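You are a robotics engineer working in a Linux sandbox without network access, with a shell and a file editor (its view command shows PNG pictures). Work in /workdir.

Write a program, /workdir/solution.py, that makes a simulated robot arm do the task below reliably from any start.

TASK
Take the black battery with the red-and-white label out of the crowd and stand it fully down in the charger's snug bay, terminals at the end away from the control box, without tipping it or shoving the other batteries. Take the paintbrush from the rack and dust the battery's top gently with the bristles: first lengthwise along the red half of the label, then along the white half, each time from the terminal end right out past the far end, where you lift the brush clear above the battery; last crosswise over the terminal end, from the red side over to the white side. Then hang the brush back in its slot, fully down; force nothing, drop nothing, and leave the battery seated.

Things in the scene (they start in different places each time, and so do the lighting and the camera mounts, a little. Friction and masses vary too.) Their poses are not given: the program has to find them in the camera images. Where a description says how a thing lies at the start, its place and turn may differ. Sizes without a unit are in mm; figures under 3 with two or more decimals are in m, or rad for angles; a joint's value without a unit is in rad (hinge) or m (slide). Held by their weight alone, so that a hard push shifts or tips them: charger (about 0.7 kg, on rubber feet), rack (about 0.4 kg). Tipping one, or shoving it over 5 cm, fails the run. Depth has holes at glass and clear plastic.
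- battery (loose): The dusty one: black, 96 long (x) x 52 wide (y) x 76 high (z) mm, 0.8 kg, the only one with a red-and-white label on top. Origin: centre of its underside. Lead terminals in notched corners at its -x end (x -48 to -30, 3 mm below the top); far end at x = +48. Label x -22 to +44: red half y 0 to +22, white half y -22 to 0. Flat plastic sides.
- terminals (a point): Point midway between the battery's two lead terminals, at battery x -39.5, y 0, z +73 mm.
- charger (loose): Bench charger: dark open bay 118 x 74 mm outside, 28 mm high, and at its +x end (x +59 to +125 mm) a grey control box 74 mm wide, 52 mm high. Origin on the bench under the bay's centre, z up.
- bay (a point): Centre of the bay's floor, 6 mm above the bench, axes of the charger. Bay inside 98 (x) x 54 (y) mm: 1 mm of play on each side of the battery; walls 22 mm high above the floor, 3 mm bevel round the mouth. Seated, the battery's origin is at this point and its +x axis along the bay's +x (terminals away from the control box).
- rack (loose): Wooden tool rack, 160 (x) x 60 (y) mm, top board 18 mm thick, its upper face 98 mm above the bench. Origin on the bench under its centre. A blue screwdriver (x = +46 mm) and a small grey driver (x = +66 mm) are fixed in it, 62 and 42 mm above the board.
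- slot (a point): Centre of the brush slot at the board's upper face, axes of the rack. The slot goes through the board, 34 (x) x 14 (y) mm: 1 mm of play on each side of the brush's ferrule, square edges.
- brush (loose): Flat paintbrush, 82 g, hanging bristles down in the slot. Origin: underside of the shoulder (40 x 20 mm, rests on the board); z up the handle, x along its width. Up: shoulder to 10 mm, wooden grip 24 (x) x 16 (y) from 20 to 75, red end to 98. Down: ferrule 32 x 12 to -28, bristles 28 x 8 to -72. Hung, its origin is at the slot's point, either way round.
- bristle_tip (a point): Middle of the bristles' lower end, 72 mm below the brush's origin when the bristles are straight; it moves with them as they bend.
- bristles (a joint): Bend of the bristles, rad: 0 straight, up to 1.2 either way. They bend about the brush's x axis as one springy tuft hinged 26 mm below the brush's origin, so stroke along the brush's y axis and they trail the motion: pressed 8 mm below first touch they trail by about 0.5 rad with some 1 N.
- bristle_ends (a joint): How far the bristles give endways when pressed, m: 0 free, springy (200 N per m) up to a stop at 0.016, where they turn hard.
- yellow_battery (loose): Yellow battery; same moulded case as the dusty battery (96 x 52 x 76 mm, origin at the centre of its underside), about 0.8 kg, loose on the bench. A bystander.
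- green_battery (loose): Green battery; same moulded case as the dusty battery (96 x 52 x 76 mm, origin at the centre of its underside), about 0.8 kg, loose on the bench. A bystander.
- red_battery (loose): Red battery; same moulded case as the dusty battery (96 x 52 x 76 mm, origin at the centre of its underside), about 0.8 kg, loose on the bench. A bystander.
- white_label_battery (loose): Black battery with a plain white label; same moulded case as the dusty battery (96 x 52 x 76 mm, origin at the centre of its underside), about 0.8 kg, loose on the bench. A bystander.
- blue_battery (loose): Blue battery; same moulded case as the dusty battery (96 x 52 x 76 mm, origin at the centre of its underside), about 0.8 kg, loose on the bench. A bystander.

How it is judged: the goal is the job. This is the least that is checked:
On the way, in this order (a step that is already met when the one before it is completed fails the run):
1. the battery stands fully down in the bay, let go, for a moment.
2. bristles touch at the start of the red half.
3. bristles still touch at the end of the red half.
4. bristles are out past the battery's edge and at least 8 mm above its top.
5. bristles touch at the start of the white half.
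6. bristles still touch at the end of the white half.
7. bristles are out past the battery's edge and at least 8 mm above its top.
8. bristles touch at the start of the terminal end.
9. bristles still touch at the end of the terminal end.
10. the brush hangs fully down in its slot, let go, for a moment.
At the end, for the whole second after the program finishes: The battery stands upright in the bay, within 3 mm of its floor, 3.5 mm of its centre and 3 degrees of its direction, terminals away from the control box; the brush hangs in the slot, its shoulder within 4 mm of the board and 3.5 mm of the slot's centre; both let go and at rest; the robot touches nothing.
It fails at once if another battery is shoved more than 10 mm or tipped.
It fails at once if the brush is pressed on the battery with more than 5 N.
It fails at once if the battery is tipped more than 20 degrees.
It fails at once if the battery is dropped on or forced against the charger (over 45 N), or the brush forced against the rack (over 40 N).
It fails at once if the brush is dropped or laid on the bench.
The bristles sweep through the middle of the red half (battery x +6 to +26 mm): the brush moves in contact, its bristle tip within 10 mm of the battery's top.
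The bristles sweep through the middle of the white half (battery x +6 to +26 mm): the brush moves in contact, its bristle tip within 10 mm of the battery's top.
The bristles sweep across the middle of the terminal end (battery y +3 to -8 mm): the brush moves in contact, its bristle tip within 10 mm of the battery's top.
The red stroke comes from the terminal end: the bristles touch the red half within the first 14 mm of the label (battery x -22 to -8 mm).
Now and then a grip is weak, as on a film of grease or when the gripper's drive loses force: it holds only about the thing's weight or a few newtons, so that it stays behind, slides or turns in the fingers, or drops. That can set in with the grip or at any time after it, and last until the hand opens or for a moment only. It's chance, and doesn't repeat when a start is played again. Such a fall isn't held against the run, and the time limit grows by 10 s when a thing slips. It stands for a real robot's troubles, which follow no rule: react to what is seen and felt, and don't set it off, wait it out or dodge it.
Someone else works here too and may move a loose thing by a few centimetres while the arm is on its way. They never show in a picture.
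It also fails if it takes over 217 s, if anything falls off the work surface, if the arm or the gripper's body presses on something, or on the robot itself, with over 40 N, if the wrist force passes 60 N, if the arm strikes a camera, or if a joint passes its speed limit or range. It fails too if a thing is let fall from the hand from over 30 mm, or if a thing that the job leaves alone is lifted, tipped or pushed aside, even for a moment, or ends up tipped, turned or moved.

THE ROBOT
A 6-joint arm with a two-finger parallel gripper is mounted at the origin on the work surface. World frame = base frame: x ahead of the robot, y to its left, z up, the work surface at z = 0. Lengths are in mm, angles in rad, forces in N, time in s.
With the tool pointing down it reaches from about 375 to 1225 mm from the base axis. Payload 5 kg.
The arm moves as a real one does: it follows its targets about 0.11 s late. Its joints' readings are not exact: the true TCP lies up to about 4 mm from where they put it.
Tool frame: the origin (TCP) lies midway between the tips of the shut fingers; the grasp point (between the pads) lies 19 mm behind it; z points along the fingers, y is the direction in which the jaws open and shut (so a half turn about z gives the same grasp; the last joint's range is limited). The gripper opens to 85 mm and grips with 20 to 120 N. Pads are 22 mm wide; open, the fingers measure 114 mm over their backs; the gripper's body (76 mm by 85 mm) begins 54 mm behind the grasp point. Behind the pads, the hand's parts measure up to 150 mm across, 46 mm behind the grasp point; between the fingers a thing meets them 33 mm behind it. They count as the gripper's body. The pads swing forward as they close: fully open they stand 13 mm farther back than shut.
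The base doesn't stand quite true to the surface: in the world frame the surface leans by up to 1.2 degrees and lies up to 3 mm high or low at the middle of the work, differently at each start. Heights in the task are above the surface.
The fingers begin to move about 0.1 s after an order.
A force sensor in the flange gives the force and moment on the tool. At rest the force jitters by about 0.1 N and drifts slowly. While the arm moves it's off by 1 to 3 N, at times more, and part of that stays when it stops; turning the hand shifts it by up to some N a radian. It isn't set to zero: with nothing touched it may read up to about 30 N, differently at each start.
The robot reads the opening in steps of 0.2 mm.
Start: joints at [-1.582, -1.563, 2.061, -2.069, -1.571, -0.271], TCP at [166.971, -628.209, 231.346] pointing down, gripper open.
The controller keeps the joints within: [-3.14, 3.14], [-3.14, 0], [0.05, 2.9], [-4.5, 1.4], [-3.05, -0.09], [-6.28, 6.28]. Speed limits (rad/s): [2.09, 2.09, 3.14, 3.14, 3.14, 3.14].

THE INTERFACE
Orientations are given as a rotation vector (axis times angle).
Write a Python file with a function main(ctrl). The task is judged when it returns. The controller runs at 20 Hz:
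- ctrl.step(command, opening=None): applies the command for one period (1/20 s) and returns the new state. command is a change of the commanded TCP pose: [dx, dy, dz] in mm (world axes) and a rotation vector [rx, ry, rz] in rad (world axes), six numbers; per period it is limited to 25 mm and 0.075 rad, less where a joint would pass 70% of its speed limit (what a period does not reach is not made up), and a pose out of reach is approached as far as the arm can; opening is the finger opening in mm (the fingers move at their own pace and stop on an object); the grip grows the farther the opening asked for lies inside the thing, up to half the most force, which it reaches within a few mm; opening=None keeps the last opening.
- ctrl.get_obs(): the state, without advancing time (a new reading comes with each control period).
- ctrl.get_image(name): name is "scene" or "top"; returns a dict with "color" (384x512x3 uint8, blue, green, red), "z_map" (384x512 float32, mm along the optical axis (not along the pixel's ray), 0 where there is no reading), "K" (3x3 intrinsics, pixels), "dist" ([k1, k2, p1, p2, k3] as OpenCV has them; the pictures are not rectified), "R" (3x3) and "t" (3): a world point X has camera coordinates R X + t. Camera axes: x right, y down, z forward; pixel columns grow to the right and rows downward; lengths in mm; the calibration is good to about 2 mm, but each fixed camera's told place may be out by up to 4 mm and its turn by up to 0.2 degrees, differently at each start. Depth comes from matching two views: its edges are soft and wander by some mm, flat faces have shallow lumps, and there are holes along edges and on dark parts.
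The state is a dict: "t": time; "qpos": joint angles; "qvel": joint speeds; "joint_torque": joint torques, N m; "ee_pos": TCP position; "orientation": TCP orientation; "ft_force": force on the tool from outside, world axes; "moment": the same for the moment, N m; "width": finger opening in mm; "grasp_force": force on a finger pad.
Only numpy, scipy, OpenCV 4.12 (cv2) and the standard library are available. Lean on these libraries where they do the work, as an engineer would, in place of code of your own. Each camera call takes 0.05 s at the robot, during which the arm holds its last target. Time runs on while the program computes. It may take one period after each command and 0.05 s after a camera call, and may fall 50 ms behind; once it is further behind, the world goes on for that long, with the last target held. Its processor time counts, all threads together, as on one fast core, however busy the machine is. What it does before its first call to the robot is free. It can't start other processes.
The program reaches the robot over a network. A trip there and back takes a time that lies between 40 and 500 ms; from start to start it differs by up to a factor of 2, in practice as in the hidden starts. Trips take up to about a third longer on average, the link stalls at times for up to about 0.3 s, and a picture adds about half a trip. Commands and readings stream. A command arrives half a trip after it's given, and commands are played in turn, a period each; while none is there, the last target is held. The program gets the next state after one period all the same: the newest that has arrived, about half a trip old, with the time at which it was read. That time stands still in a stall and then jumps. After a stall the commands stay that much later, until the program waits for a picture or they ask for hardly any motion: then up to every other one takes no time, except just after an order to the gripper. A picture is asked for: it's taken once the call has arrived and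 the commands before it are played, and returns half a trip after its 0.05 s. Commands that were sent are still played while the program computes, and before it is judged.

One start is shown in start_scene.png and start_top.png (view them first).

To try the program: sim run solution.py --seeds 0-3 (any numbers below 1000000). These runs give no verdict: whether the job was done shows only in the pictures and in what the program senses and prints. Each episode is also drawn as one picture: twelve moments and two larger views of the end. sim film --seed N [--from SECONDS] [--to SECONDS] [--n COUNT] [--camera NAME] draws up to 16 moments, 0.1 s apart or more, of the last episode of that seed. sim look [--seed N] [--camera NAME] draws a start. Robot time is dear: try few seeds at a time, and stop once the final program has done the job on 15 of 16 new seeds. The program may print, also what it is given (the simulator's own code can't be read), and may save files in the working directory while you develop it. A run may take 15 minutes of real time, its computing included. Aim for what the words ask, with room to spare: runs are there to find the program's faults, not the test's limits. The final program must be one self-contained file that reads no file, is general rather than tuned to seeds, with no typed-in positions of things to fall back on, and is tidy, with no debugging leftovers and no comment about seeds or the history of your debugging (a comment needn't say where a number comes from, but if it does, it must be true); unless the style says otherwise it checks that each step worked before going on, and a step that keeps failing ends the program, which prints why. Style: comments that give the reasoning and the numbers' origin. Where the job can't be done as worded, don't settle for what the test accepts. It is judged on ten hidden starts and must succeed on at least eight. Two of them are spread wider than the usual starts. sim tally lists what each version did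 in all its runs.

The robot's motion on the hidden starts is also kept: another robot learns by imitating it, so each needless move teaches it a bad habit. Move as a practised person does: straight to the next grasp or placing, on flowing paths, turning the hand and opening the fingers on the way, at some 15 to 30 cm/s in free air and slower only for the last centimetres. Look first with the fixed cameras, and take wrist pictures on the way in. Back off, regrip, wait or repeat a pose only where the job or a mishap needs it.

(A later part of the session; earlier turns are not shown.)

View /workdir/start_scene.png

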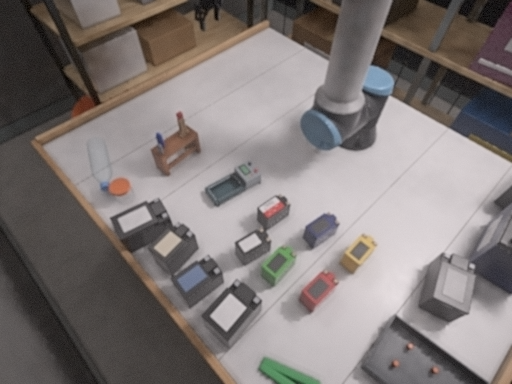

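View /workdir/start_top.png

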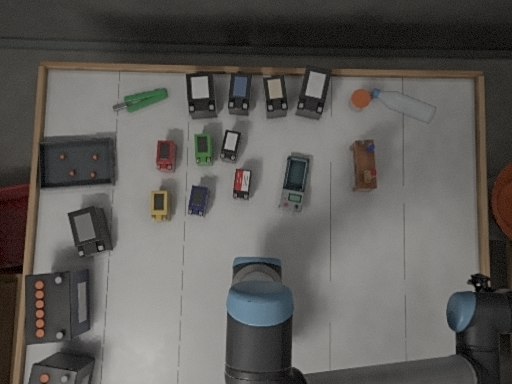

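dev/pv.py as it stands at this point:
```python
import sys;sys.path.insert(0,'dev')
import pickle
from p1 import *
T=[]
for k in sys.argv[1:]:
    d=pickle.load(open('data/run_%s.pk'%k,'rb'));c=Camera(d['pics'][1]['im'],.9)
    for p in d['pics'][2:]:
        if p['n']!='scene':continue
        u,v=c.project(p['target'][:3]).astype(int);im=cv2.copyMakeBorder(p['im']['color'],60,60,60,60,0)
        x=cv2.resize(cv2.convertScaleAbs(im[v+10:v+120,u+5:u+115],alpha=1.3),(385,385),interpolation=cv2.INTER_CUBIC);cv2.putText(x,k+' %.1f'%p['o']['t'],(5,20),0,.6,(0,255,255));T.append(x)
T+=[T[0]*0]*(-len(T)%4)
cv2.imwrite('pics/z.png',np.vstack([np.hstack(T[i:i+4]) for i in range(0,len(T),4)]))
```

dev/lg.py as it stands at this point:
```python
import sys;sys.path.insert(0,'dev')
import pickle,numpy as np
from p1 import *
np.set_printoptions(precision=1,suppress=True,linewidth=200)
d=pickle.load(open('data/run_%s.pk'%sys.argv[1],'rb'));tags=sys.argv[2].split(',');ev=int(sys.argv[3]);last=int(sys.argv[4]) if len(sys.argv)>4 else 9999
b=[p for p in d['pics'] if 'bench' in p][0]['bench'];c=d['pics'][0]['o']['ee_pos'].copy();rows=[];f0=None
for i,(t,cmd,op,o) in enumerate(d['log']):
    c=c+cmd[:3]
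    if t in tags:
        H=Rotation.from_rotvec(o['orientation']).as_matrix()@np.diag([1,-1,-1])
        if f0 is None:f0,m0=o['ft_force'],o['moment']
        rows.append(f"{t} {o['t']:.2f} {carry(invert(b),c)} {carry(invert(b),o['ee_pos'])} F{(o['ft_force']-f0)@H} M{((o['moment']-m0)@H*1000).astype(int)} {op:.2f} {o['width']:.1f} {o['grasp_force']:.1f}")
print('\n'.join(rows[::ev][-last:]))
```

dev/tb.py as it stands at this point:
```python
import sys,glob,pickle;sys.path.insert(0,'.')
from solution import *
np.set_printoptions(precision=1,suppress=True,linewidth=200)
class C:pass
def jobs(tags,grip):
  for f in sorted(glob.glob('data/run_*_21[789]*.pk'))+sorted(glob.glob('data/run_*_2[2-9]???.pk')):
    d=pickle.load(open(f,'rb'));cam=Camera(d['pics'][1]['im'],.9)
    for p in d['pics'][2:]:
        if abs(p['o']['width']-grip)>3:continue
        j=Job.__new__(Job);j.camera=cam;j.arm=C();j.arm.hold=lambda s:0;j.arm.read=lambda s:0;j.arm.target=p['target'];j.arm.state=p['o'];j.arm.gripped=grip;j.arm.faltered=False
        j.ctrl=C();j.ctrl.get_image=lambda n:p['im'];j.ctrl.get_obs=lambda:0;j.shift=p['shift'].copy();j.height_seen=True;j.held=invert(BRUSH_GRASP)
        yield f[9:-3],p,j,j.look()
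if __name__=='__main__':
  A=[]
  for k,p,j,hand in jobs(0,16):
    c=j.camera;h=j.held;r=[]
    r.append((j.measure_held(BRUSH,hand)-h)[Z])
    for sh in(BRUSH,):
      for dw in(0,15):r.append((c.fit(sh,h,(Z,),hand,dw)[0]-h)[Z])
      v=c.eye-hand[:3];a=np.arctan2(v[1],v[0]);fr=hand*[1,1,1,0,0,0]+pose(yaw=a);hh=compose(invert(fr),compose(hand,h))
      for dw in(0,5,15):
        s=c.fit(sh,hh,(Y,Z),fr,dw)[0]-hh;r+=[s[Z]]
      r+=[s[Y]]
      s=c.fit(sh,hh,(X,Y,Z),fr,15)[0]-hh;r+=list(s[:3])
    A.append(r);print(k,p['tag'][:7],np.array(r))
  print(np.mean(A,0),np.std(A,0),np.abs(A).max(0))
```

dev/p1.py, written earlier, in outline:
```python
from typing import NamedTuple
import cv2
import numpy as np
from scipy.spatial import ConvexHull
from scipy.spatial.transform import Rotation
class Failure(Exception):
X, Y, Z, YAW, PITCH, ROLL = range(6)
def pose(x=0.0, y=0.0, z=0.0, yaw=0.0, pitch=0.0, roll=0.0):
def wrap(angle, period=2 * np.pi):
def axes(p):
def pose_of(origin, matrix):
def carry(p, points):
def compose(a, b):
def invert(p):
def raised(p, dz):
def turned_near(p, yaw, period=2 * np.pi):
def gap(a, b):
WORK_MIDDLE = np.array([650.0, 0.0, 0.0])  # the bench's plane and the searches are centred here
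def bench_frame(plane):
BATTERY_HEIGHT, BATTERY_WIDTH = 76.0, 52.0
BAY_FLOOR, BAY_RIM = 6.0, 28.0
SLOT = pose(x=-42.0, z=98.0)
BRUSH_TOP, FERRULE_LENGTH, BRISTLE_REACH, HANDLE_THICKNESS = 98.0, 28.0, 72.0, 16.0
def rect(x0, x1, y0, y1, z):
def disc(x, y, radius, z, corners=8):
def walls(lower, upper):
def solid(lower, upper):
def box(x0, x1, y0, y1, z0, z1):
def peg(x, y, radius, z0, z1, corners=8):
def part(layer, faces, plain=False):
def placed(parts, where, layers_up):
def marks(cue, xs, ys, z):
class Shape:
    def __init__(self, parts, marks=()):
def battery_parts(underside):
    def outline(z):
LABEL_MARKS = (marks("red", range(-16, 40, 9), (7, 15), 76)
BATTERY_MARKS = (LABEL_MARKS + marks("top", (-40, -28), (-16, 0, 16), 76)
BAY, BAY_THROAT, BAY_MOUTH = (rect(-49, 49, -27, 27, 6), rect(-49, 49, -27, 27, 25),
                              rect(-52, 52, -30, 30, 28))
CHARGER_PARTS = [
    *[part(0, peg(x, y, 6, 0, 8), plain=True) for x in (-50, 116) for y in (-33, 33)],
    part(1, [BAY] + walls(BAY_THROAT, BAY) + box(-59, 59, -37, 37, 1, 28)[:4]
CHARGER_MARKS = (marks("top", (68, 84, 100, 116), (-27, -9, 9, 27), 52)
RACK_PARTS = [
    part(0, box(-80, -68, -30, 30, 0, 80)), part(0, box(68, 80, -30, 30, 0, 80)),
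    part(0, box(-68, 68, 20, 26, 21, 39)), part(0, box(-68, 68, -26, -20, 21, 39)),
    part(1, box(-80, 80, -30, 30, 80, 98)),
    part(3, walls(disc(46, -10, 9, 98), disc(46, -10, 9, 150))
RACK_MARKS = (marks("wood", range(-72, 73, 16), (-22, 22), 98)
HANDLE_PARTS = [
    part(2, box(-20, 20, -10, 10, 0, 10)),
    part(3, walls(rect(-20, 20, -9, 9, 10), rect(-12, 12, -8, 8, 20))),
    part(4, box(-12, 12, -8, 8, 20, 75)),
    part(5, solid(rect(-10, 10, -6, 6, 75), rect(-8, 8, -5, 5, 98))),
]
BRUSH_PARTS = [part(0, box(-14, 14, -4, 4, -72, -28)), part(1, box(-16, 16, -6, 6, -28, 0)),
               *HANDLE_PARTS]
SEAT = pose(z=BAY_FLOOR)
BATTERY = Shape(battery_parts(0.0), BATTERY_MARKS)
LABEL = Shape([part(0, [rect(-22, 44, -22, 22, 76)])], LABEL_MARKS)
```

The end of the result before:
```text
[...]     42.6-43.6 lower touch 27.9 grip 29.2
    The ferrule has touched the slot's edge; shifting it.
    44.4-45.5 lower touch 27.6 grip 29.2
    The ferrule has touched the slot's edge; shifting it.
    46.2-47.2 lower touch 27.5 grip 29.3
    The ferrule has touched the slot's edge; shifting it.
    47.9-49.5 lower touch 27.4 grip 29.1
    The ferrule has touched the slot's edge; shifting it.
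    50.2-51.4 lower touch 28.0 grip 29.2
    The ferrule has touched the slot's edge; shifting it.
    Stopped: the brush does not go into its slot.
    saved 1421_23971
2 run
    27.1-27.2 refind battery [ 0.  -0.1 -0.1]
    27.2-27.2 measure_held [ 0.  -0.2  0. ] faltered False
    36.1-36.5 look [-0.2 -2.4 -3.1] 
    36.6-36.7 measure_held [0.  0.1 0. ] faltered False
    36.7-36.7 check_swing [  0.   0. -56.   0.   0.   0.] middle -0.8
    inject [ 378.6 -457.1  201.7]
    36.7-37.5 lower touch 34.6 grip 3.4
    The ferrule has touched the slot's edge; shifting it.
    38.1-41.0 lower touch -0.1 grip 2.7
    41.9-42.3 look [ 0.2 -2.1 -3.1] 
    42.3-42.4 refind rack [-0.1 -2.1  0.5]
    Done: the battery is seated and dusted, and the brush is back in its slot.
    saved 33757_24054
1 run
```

```bash
cd /workdir; python3 dev/pv.py 1421_23971 21283_23943; python3 dev/lg.py 21283_23943 take_brush,sweep 5 | head -30; python3 dev/lg.py 1421_23971 grasp_battery,place_battery 6 | head -24; cat > dev/tk.py <<'E'
import sys;sys.path.insert(0,'dev')
from tb import *
for k,p,j,hand in jobs(0,16):
    if p['tag'] in('sweep','stroke_legs') and gap(p['target'],p['rack'])>90:continue
    c=j.camera;r,s=c.search(EMPTY_RACK,p['rack'],70,p['rack'][YAW]+np.radians(np.arange(-30,31,3)));f,q=c.fit(EMPTY_RACK,r);g,q2=c.fit(EMPTY_RACK,p['rack']);D=lambda x:(x-p['rack'])[[0,1,3]]*[1,1,57.3]
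    print(k,p['tag'][:7],D(r),round(s,2),D(f),round(q,2),D(g),round(q2,2))
E
python3 dev/tk.py
```

View /workdir/pics/z.png

```text
take_brush 16.32 [ 409.1 -389.9  213.9] [ 409.1 -389.9  214. ] F[0. 0. 0.] M[0 0 0] 36.00 61.9 0.0
take_brush 16.60 [ 409.2 -388.9  201.5] [ 409.1 -389.9  214. ] F[0.1 0.  0.1] M[6 0 0] 36.00 61.9 0.0
take_brush 16.83 [ 409.3 -388.6  172.3] [ 409.3 -389.5  208.2] F[0.4 0.2 1.8] M[ 6 13 -2] 36.00 36.2 0.0
take_brush 17.09 [ 409.3 -388.6  154.7] [ 409.3 -388.7  181.6] F[0.6 0.9 0.3] M[-15  29  -5] 36.00 36.0 0.0
take_brush 17.35 [ 409.3 -388.6  154. ] [ 409.2 -388.5  157.6] F[ 0.3  0.4 -0.2] M[-13  18   0] 10.00 36.0 0.0
take_brush 17.57 [ 409.3 -388.6  154. ] [ 409.2 -388.6  154. ] F[0.4 0.5 0.1] M[-5 11 -3] 10.00 35.5 0.0
take_brush 17.81 [ 409.3 -388.6  154. ] [ 409.3 -388.8  154.2] F[0.1 0.4 2.3] M[ 7 67  1] 10.00 14.9 59.4
sweep 18.06 [ 409.3 -388.6  166.6] [ 409.3 -388.8  154.2] F[0.1 0.6 2.1] M[ 1 69 -7] 10.00 14.9 59.4
sweep 18.33 [ 409.3 -388.6  211. ] [ 409.1 -388.4  158.8] F[ 0.3  0.6 -1.6] M[-7  0 -1] 10.00 14.9 59.2
sweep 18.60 [ 416.6 -383.2  252.4] [ 409.3 -388.6  197.6] F[ 1.   0.3 -0.8] M[ 7 -2  0] 10.00 14.9 59.1
sweep 18.85 [ 435.4 -369.4  284.4] [ 413.4 -385.8  241.8] F[ 0.1  0.  -1.4] M[ 46 -63  -3] 10.00 14.9 59.1
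sweep 19.10 [ 454.9 -355.1  304.8] [ 430.  -373.5  275.5] F[ 0.4  0.9 -2.6] M[ -4   4 -32] 10.00 14.9 59.0
sweep 19.35 [ 474.3 -340.9  306. ] [ 449.5 -359.3  301.1] F[ 0.4  1.5 -0.8] M[ 15  33 -82] 10.00 14.9 59.0
sweep 19.60 [ 493.7 -326.6  303.9] [ 468.8 -344.9  305.9] F[ 1.8  0.2 -0.8] M[  32   59 -149] 10.00 14.9 59.0
sweep 19.85 [ 513.1 -312.3  297.8] [ 487.8 -330.9  305. ] F[ 1.4  1.1 -1.5] M[  32   80 -209] 10.00 14.9 59.0
sweep 20.09 [ 532.6 -298.   291.4] [ 506.4 -317.3  300. ] F[ 1.   1.  -0.6] M[  26   79 -263] 10.00 14.9 59.0
sweep 20.31 [ 552.  -283.7  285. ] [ 523.2 -304.9  294.4] F[ 0.8  1.5 -0.4] M[   7   95 -301] 10.00 14.9 59.0
sweep 20.57 [ 571.4 -269.5  278.6] [ 543.3 -290.1  287.8] F[0.4 2.5 0.4] M[ -10   99 -342] 10.00 14.9 59.0
sweep 20.84 [ 590.9 -255.2  272.2] [ 564.7 -274.4  280.8] F[ 0.4  1.5 -0.2] M[ -22   93 -349] 10.00 14.9 59.0
sweep 21.08 [ 610.3 -240.9  265.8] [ 583.4 -260.6  274.6] F[-0.2  1.7  0. ] M[ -46  101 -347] 10.00 14.9 59.0
sweep 21.35 [ 629.7 -226.6  259.4] [ 604.2 -245.4  267.7] F[-1.4  2.1 -0.5] M[ -48   79 -314] 10.00 14.9 59.0
sweep 21.49 [ 649.2 -212.4  253. ] [ 615.2 -237.3  264.1] F[-1.   1.2 -0.6] M[ -60   89 -287] 10.00 14.9 59.0
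sweep 21.83 [ 668.6 -198.1  246.6] [ 636.8 -221.3  256.8] F[ 0.4  1.8 -0.6] M[  -6   62 -238] 10.00 14.9 58.9
sweep 22.10 [ 683.9 -186.8  236.1] [ 649.6 -212.1  252.8] F[-0.2  0.9 -0.5] M[ -83   51 -194] 10.00 14.9 59.0
sweep 22.32 [ 685.9 -185.4  230. ] [ 667.  -199.3  247. ] F[-0.6  2.2 -1.7] M[ -68   38 -131] 10.00 14.9 59.0
sweep 23.19 [ 685.4 -185.4  228.4] [ 685.8 -185.3  229.9] F[-0.3  1.  -0.9] M[-62  32 -81] 10.00 14.9 58.9
sweep 23.43 [ 677.9 -185.7  210.5] [ 685.7 -185.5  229.4] F[-0.3  1.  -0.5] M[-56  19 -79] 10.00 14.9 58.9
sweep 23.68 [ 665.1 -185.8  202. ] [ 680.4 -185.7  215. ] F[-0.6  1.2 -0.6] M[-51  34 -83] 10.00 14.9 58.9
sweep 23.94 [ 644.3 -185.9  201.5] [ 668.8 -185.8  203.4] F[1.4 1.4 0.1] M[ 80  52 -85] 10.00 14.9 59.2
sweep 24.18 [ 623.1 -186.   201.5] [ 650.3 -185.9  201.6] F[0.4 1.5 0.2] M[ 66  37 -84] 10.00 14.9 59.2
grasp_battery 5.51 [510.3 282.9 119.9] [510.3 283.  120. ] F[0. 0. 0.] M[0 0 0] 63.62 67.9 0.0
grasp_battery 5.81 [504.2 279.3 103.6] [510.2 282.8 119.4] F[-0.   0.2  0.5] M[19 -3  4] 63.62 63.7 0.0
grasp_battery 6.11 [501.5 277.7  68.5] [503.7 279.  100. ] F[-0.6 -0.1  1. ] M[-3 28 17] 63.62 63.7 0.0
grasp_battery 6.42 [501.5 277.7  41.6] [501.5 277.7  65. ] F[-0.1 -0.4  0.5] M[26  1  9] 63.62 63.7 0.0
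grasp_battery 6.71 [501.5 277.7  40. ] [501.3 277.6  41.7] F[ 0.1  0.3 -1.3] M[ 4 14 10] 46.00 63.7 0.0
grasp_battery 7.02 [501.5 277.7  40. ] [501.7 277.7  40.2] F[2.4 3.5 1.6] M[ 931 -676    5] 46.00 51.3 65.3
place_battery 7.31 [501.5 277.7  60. ] [501.8 277.8  40.3] F[-0.1  0.1  3.8] M[-54 -13  21] 46.00 51.3 66.3
place_battery 7.62 [501.6 276.  114.4] [500.6 277.5  53.7] F[-0.5  0.6 -8.9] M[-5 25 -1] 46.00 51.3 65.1
place_battery 7.92 [503.7 247.  136.8] [501.2 276.6 106. ] F[-0.4  0.9 -5.6] M[139  35  19] 46.00 51.3 65.1
place_battery 8.22 [506.5 207.4 137.2] [503.  252.6 135.2] F[-1.3  2.5 -5.2] M[ 21 -83 -38] 46.00 51.3 65.1
place_battery 8.52 [509.4 167.8 136.9] [505.6 213.3 136.6] F[-0.6  1.4 -7.3] M[  -4 -306 -129] 46.00 51.3 65.2
place_battery 8.82 [512.2 128.3 136.3] [508.5 173.8 136.5] F[-1.3  2.8 -6.9] M[  81 -488 -240] 46.00 51.3 65.2
place_battery 9.12 [515.1  88.7 135.6] [511.3 134.2 135.8] F[-0.7  3.9 -7.1] M[ 232 -608 -325] 46.00 51.3 65.2
place_battery 9.40 [517.9  49.1 134.9] [514.   96.9 135.2] F[-1.6  2.6 -6.6] M[ 395 -670 -365] 46.00 51.3 65.2
place_battery 9.71 [520.6  11.  134.2] [516.9  56.3 134.5] F[-2.   3.  -5.9] M[ 614 -662 -405] 46.00 51.3 65.2
place_battery 10.00 [521.4  -0.1 134. ] [519.6  18.5 133.8] F[-0.6  3.6 -7. ] M[ 899 -690 -376] 46.00 51.1 76.9
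10067_21835 to_rack [3.1 7.2 0.8] 0.86 [ 0.4 -0.4  0.5] 0.68 [ 0.4 -0.4  0.5] 0.68
12634_21774 to_rack [ 3.5  8.2 -2.5] 0.88 [-0.1 -0.   0.1] 0.72 [-0.1 -0.2  0.2] 0.72
14254_21776 to_rack [ 4.   8.2 -2.4] 0.88 [ 0.  -0.3  0.3] 0.71 [ 0.  -0.2  0.3] 0.71
1603_21841 to_rack [ 6. 10.  0.] 0.88 [ 0.2 -0.8  0.3] 0.7 [ 0.2 -0.8  0.3] 0.7
18963_21834 to_rack [ 2.3  8.6 -1.9] 0.8 [-0.  -0.4  0.2] 0.68 [-0.1 -0.4  0.2] 0.68
25229_21888 to_rack [ 3.5  5.  -2. ] 0.86 [0.  0.3 0.3] 0.69 [0.  0.4 0.3] 0.69
30890_21773 to_rack [ 3.  10.5 -3. ] 0.86 [-0.1  0.1  0.7] 0.75 [-0.1  0.1  0.7] 0.75
31500_21842 to_rack [4.9 7.4 0.3] 0.86 [ 0.  -1.3  0.6] 0.71 [ 0.  -1.4  0.6] 0.71
39292_21772 to_rack [ 2.9  5.7 -1.2] 0.84 [-0.2 -0.3  0.1] 0.55 [-0.1 -0.3  0.1] 0.56
40896_21899 to_rack [3.8 3.6 0.2] 0.84 [ 0.3 -0.1  0.8] 0.63 [ 0.3 -0.1  0.8] 0.63
40896_21899 to_rack [ 4.   4.  -0.5] 0.88 [ 0.3 -0.2  0.9] 0.63 [ 0.3 -0.2  0.9] 0.63
10276_22340 to_rack [3.8 7.  0.7] 0.84 [ 0.1 -0.3  0.2] 0.72 [ 0.2 -0.3  0.3] 0.72
12051_22340 to_rack [ 4.6  8.2 -1.4] 0.88 [-0.1 -0.3  0.1] 0.71 [-0.  -0.2  0.1] 0.71
12051_22480 sweep [6.  8.9 0.2] 0.86 [ 0.1 -0.5  0.2] 0.7 [ 0.  -0.7  0.2] 0.7
12051_22480 to_rack [ 4.5 10.1 -2.6] 0.9 [ 0.1 -0.5  0.3] 0.71 [ 0.1 -0.5  0.3] 0.71
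1421_23971 sweep [0.7 0.4 1. ] 0.84 [-1.5 -6.8  0.4] 0.68 [-1.5 -6.8  0.4] 0.68
1421_23971 insert_ [3.  6.4 1.1] 0.84 [-0.6 -1.8  0.7] 0.68 [-0.6 -1.9  0.7] 0.68
1429_23492 to_rack [ 3.4  5.2 -0.8] 0.88 [-0.  -0.3  0.3] 0.63 [-0.  -0.3  0.3] 0.63
2054_23747 to_rack [ 1.8  7.6 -0.2] 0.7 [-0.1 -0.3  0.6] 0.73 [-0.  -0.3  0.6] 0.73
21283_23774 to_rack [3. 5. 0.] 0.88 [ 0.1 -0.7  0.4] 0.7 [ 0.1 -0.7  0.3] 0.7
21283_23943 to_rack [ 4.2  7.8 -1.6] 0.86 [ 0.1 -0.8  0.4] 0.7 [ 0.1 -0.8  0.4] 0.7
24915_23489 to_rack [ 3.7  5.3 -2.5] 0.84 [-0.2  0.2  0.5] 0.66 [-0.2  0.2  0.4] 0.66
30890_22087 to_rack [ 3.6  7.5 -1.8] 0.88 [-0.1  0.3  0.4] 0.76 [-0.   0.3  0.4] 0.76
30890_22087 to_rack [ 0.   6.8 -2.3] 0.84 [-0.2 -0.5  0.5] 0.74 [-0.2 -0.4  0.5] 0.75
33757_23766 to_rack [ 2.1  7.8 -2.1] 0.9 [ 0.  -1.3  0.5] 0.75 [ 0.  -1.3  0.5] 0.75
33757_23766 to_rack [ 2.2  9.5 -4.4] 0.86 [ 0.  -1.5  0.2] 0.76 [-0.  -1.6  0.2] 0.76
33757_24054 to_rack [ 3.1  6.  -2. ] 0.86 [ 0.  -2.2  0.7] 0.75 [ 0.  -2.3  0.7] 0.74
33956_22339 to_rack [5.4 5.8 0.2] 0.84 [-0.1 -0.6  0.7] 0.68 [-0.2 -0.6  0.7] 0.68
33956_22547 to_rack [ 3.9  5.8 -0.5] 0.88 [-0.1 -0.5  0.6] 0.68 [-0.2 -0.5  0.6] 0.68
33956_22547 to_rack [4.7 6.9 0.4] 0.88 [-0.1 -0.6  0.7] 0.68 [-0.1 -0.6  0.7] 0.68
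34087_22909 to_rack [ 5.1  8.1 -2.6] 0.86 [ 0.1 -0.4  0.6] 0.71 [ 0.1 -0.4  0.6] 0.71
34087_23083 to_rack [ 6.6  8.4 -3.9] 0.8 [ 0.2 -0.3  0.4] 0.72 [ 0.2 -0.3  0.5] 0.71
34087_23229 to_rack [ 4.7  5.1 -0.9] 0.86 [ 0.1 -0.4  0.6] 0.72 [ 0.1 -0.4  0.6] 0.72
36652_23496 to_rack [ 7.4  9.3 -0.7] 0.88 [ 0.2 -0.6  0.2] 0.71 [ 0.2 -0.6  0.2] 0.71
4588_22368 to_rack [ 4.8  7.5 -2.5] 0.88 [-0.1  0.3  0.4] 0.72 [-0.2  0.3  0.3] 0.72
52635_22949 sweep [ 6.   6.8 -0.3] 0.8 [ 0.  -0.9  0.7] 0.69 [ 0.1 -0.8  0.7] 0.69
52635_22949 to_rack [4.9 7.6 1.6] 0.9 [ 0.2 -0.6  0.5] 0.71 [ 0.2 -0.6  0.5] 0.71
52635_22949 to_rack [ 4.1  6.4 -1.5] 0.86 [ 0.1 -0.7  0.6] 0.7 [ 0.1 -0.8  0.6] 0.71
52635_23171 to_rack [ 5.   6.2 -1. ] 0.82 [ 0.2 -0.7  0.8] 0.71 [ 0.2 -0.7  0.7] 0.71
758_23753 to_rack [ 6.6  9.2 -1.1] 0.86 [ 0.   0.3 -0.6] 0.73 [ 0.   0.3 -0.5] 0.73
```

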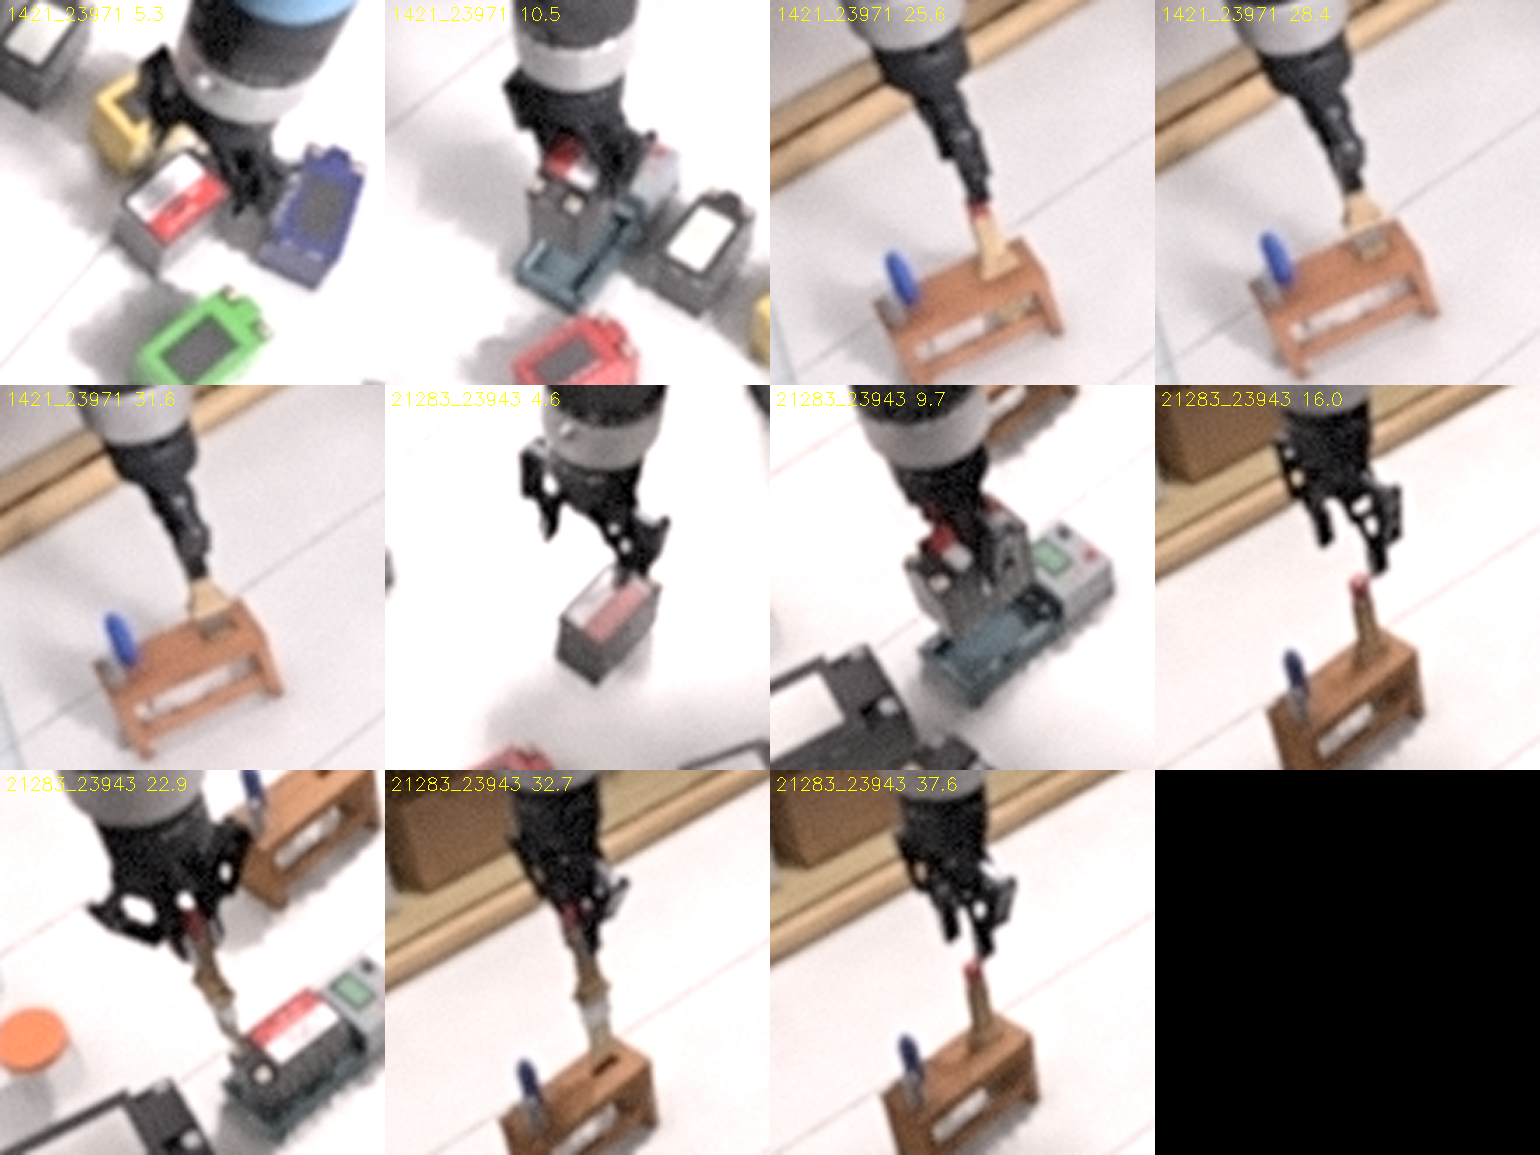

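```bash
cd /workdir; cat > dev/tj.py <<'E'
import pickle,sys,glob,os;sys.path.insert(0,'dev')
from p1 import *
np.set_printoptions(precision=1,suppress=True,linewidth=200)
for f in sorted(glob.glob('data/run_*.pk'),key=os.path.getmtime)[-40:]:
  d=pickle.load(open(f,'rb'));L=d['log']
  try:i=min(i for i,l in enumerate(L) if l[0]=='take_brush' and l[3]['grasp_force']>45)
  except:continue
  o=L[i][3];H=Rotation.from_rotvec(o['orientation']).as_matrix()@np.diag([1,-1,-1]);H=H*np.sign(H[0,0]);m0=np.median([l[3]['moment'] for l in L[i-8:i-3]],0)
  M=np.array([(l[3]['moment']-m0)@H*1000 for l in L[i-2:i+3]]).astype(int)
  P=[p for p in d['pics'] if p['tag']=='reach_brush'];cam=Camera(d['pics'][1]['im'],.9);R=[]
  for p in P[:2]:cam.load(p['im']);R.append(cam.fit(RACK_WITH_BRUSH,P[0]['rack'])[0])
  print(f[9:-3],P[0]['rack'][:2],M[:,0],'rack',(R[0]-P[0]['rack'])[:2],'pushed',(R[-1]-R[0])[:2],'eye',cam.eye.round())
E
python3 dev/tj.py
```

```text
20519_21361 [ 477.7 -326.3] [21 20 69 58 62] rack [0.3 0.1] pushed [-0.1  0. ] eye [918. 371. 942.]
18581_21367 [ 501.4 -340.6] [ -2 140 156 172 168] rack [-0.1 -0.2] pushed [0. 0.] eye [929. 401. 943.]
6566_21606 [ 582.  -247.8] [ -2 -30 -39 -58 -50] rack [0.3 0.2] pushed [0.  0.2] eye [916. 365. 926.]
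18581_21607 [ 501.4 -340.6] [ -5 139 254 190 193] rack [-0.1 -0.1] pushed [-0.1  0.1] eye [929. 401. 943.]
39939_21608 [ 436.1 -279.4] [  -1  -66  -94 -139 -137] rack [-0.2  0.1] pushed [0. 0.] eye [916. 378. 948.]
20881_21617 [ 403.7 -392.9] [ 0 -1 35  1  6] rack [0.1 0. ] pushed [ 0.1 -0. ] eye [906. 367. 921.]
39292_21772 [ 565.7 -211.7] [-10  -8   5 -21  -5] rack [0.  0.2] pushed [-0.  -0.1] eye [933. 376. 942.]
30890_21773 [ 605.3 -356.4] [  0 803 -38 -43 -42] rack [0.1 0.2] pushed [ 0.  -0.1] eye [924. 388. 959.]
12634_21774 [ 529.5 -390.3] [ -3 770 148 147 151] rack [-0.1  0. ] pushed [0.1 0.3] eye [917. 363. 933.]
14254_21776 [ 489.4 -327.2] [-3 -2 36 61 58] rack [ 0.2 -0. ] pushed [-0.   0.1] eye [941. 384. 947.]
18963_21834 [ 510.4 -391.6] [  -9   -8 -271 -153 -137] rack [-0.  -0.1] pushed [-0.1 -0.1] eye [928. 388. 930.]
10067_21835 [ 503.7 -288.9] [  5   4 480 -18  -1] rack [ 0.2 -0.1] pushed [-0.   0.1] eye [928. 367. 944.]
1603_21841 [ 559.3 -391.3] [-2 54 21 23 36] rack [ 0.  -0.4] pushed [ 0.1 -0.3] eye [936. 382. 937.]
31500_21842 [ 494.4 -403.3] [ 161 2330    7   12   29] rack [0.2 0.4] pushed [-0.3 -2.1] eye [941. 378. 936.]
25229_21888 [ 578.5 -214.7] [ -10  -41 -102  -93 -103] rack [ 0.1 -0.1] pushed [0.1 0.8] eye [918. 368. 958.]
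40896_21899 [ 470.8 -264.4] [  -2    7 -329   17   24] rack [0.5 0.1] pushed [-0.2  0. ] eye [928. 369. 962.]
30890_22087 [ 605.2 -356.4] [  4 908 100  97  85] rack [ 0.1 -0. ] pushed [0.  0.2] eye [923. 388. 959.]
14254_22160 [ 489.4 -327.2] [-10  -3 190 -70 -67] rack [ 0.  -0.2] pushed [0.  0.1] eye [941. 384. 947.]
33956_22339 [ 493.4 -198.8] [ 1 10 65 40 48] rack [0.  0.1] pushed [ 0.  -0.2] eye [921. 389. 938.]
10276_22340 [ 417.5 -278.2] [-8  5 21 16 25] rack [ 0.1 -0.1] pushed [0. 0.] eye [926. 376. 924.]
12051_22340 [ 524.6 -438.4] [ -6 620 -61 -49 -55] rack [-0.  -0.2] pushed [ 0.2 -0.4] eye [921. 397. 945.]
4588_22368 [ 578.8 -323.2] [  0   0 -97 -88 -76] rack [-0.   0.1] pushed [-0.2  0.6] eye [924. 400. 960.]
12051_22480 [ 524.5 -438.4] [ 0 78 31 44 47] rack [ 0.1 -0.2] pushed [ 0.2 -0.6] eye [920. 397. 945.]
33956_22547 [ 493.4 -198.8] [ 10 193  70  44  57] rack [0.  0.1] pushed [-0.1  0.1] eye [921. 389. 938.]
34087_22909 [ 497.7 -266.6] [ -15   -2 -153   18   12] rack [ 0.3 -0.2] pushed [-0.  -0.2] eye [942. 397. 940.]
52635_22949 [ 432.9 -298.6] [  -6   -3 -229    2   14] rack [ 0.1 -0.8] pushed [-0.  0.] eye [929. 397. 958.]
34087_23083 [ 497.8 -266.4] [   3  141 -216  -15    0] rack [ 0.3 -0.3] pushed [0.  0.1] eye [942. 397. 940.]
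52635_23171 [ 432.8 -298.5] [  0   4 192  31  25] rack [ 0.2 -0.8] pushed [-0.  -0.2] eye [929. 397. 958.]
34087_23229 [ 497.8 -266.4] [  0  -5 600  14  28] rack [ 0.1 -0.4] pushed [0.1 0.2] eye [942. 397. 940.]
24915_23489 [ 484.2 -225.9] [ -3 175  54  43  45] rack [0.1 0.5] pushed [0.1 0.1] eye [920. 373. 956.]
1429_23492 [ 527.2 -283.3] [  -4 -761  -95  -88  -87] rack [0.  0.1] pushed [0.1 0.2] eye [907. 368. 939.]
36652_23496 [ 418.  -354.3] [ -1   0 935  -4  17] rack [0.1 0.1] pushed [ 0.2 -0.6] eye [907. 378. 945.]
2054_23747 [ 504.1 -352.1] [  5   2  -1 -86 -96] rack [0. 0.] pushed [-0.1  0.1] eye [933. 378. 955.]
758_23753 [ 417.6 -205.5] [   4   -8 -153    5    9] rack [0.1 0.1] pushed [-0.1 -0.4] eye [930. 393. 947.]
33757_23766 [ 420.4 -447.3] [ -7 388 -50  -8  -8] rack [-0.1 -0.1] pushed [ 0.4 -0.9] eye [933. 362. 943.]
21283_23774 [ 448.6 -382.6] [  7  10  -1 -51 -39] rack [ 0.3 -0.7] pushed [-0.2  0.1] eye [909. 381. 937.]
21283_23943 [ 448.6 -382.6] [-13  -2 -34 -12 -21] rack [ 0.2 -0.7] pushed [-0.1  0.1] eye [909. 381. 937.]
1421_23971 [ 609.9 -386.1] [ 151 2666 -118 -127 -130] rack [-0.1 -0.6] pushed [0. 0.] eye [921. 395. 949.]
33757_24054 [ 420.5 -447.3] [  71 1757    7    0    4] rack [-0.   0.2] pushed [ 0.  -2.3] eye [933. 362. 943.]
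```

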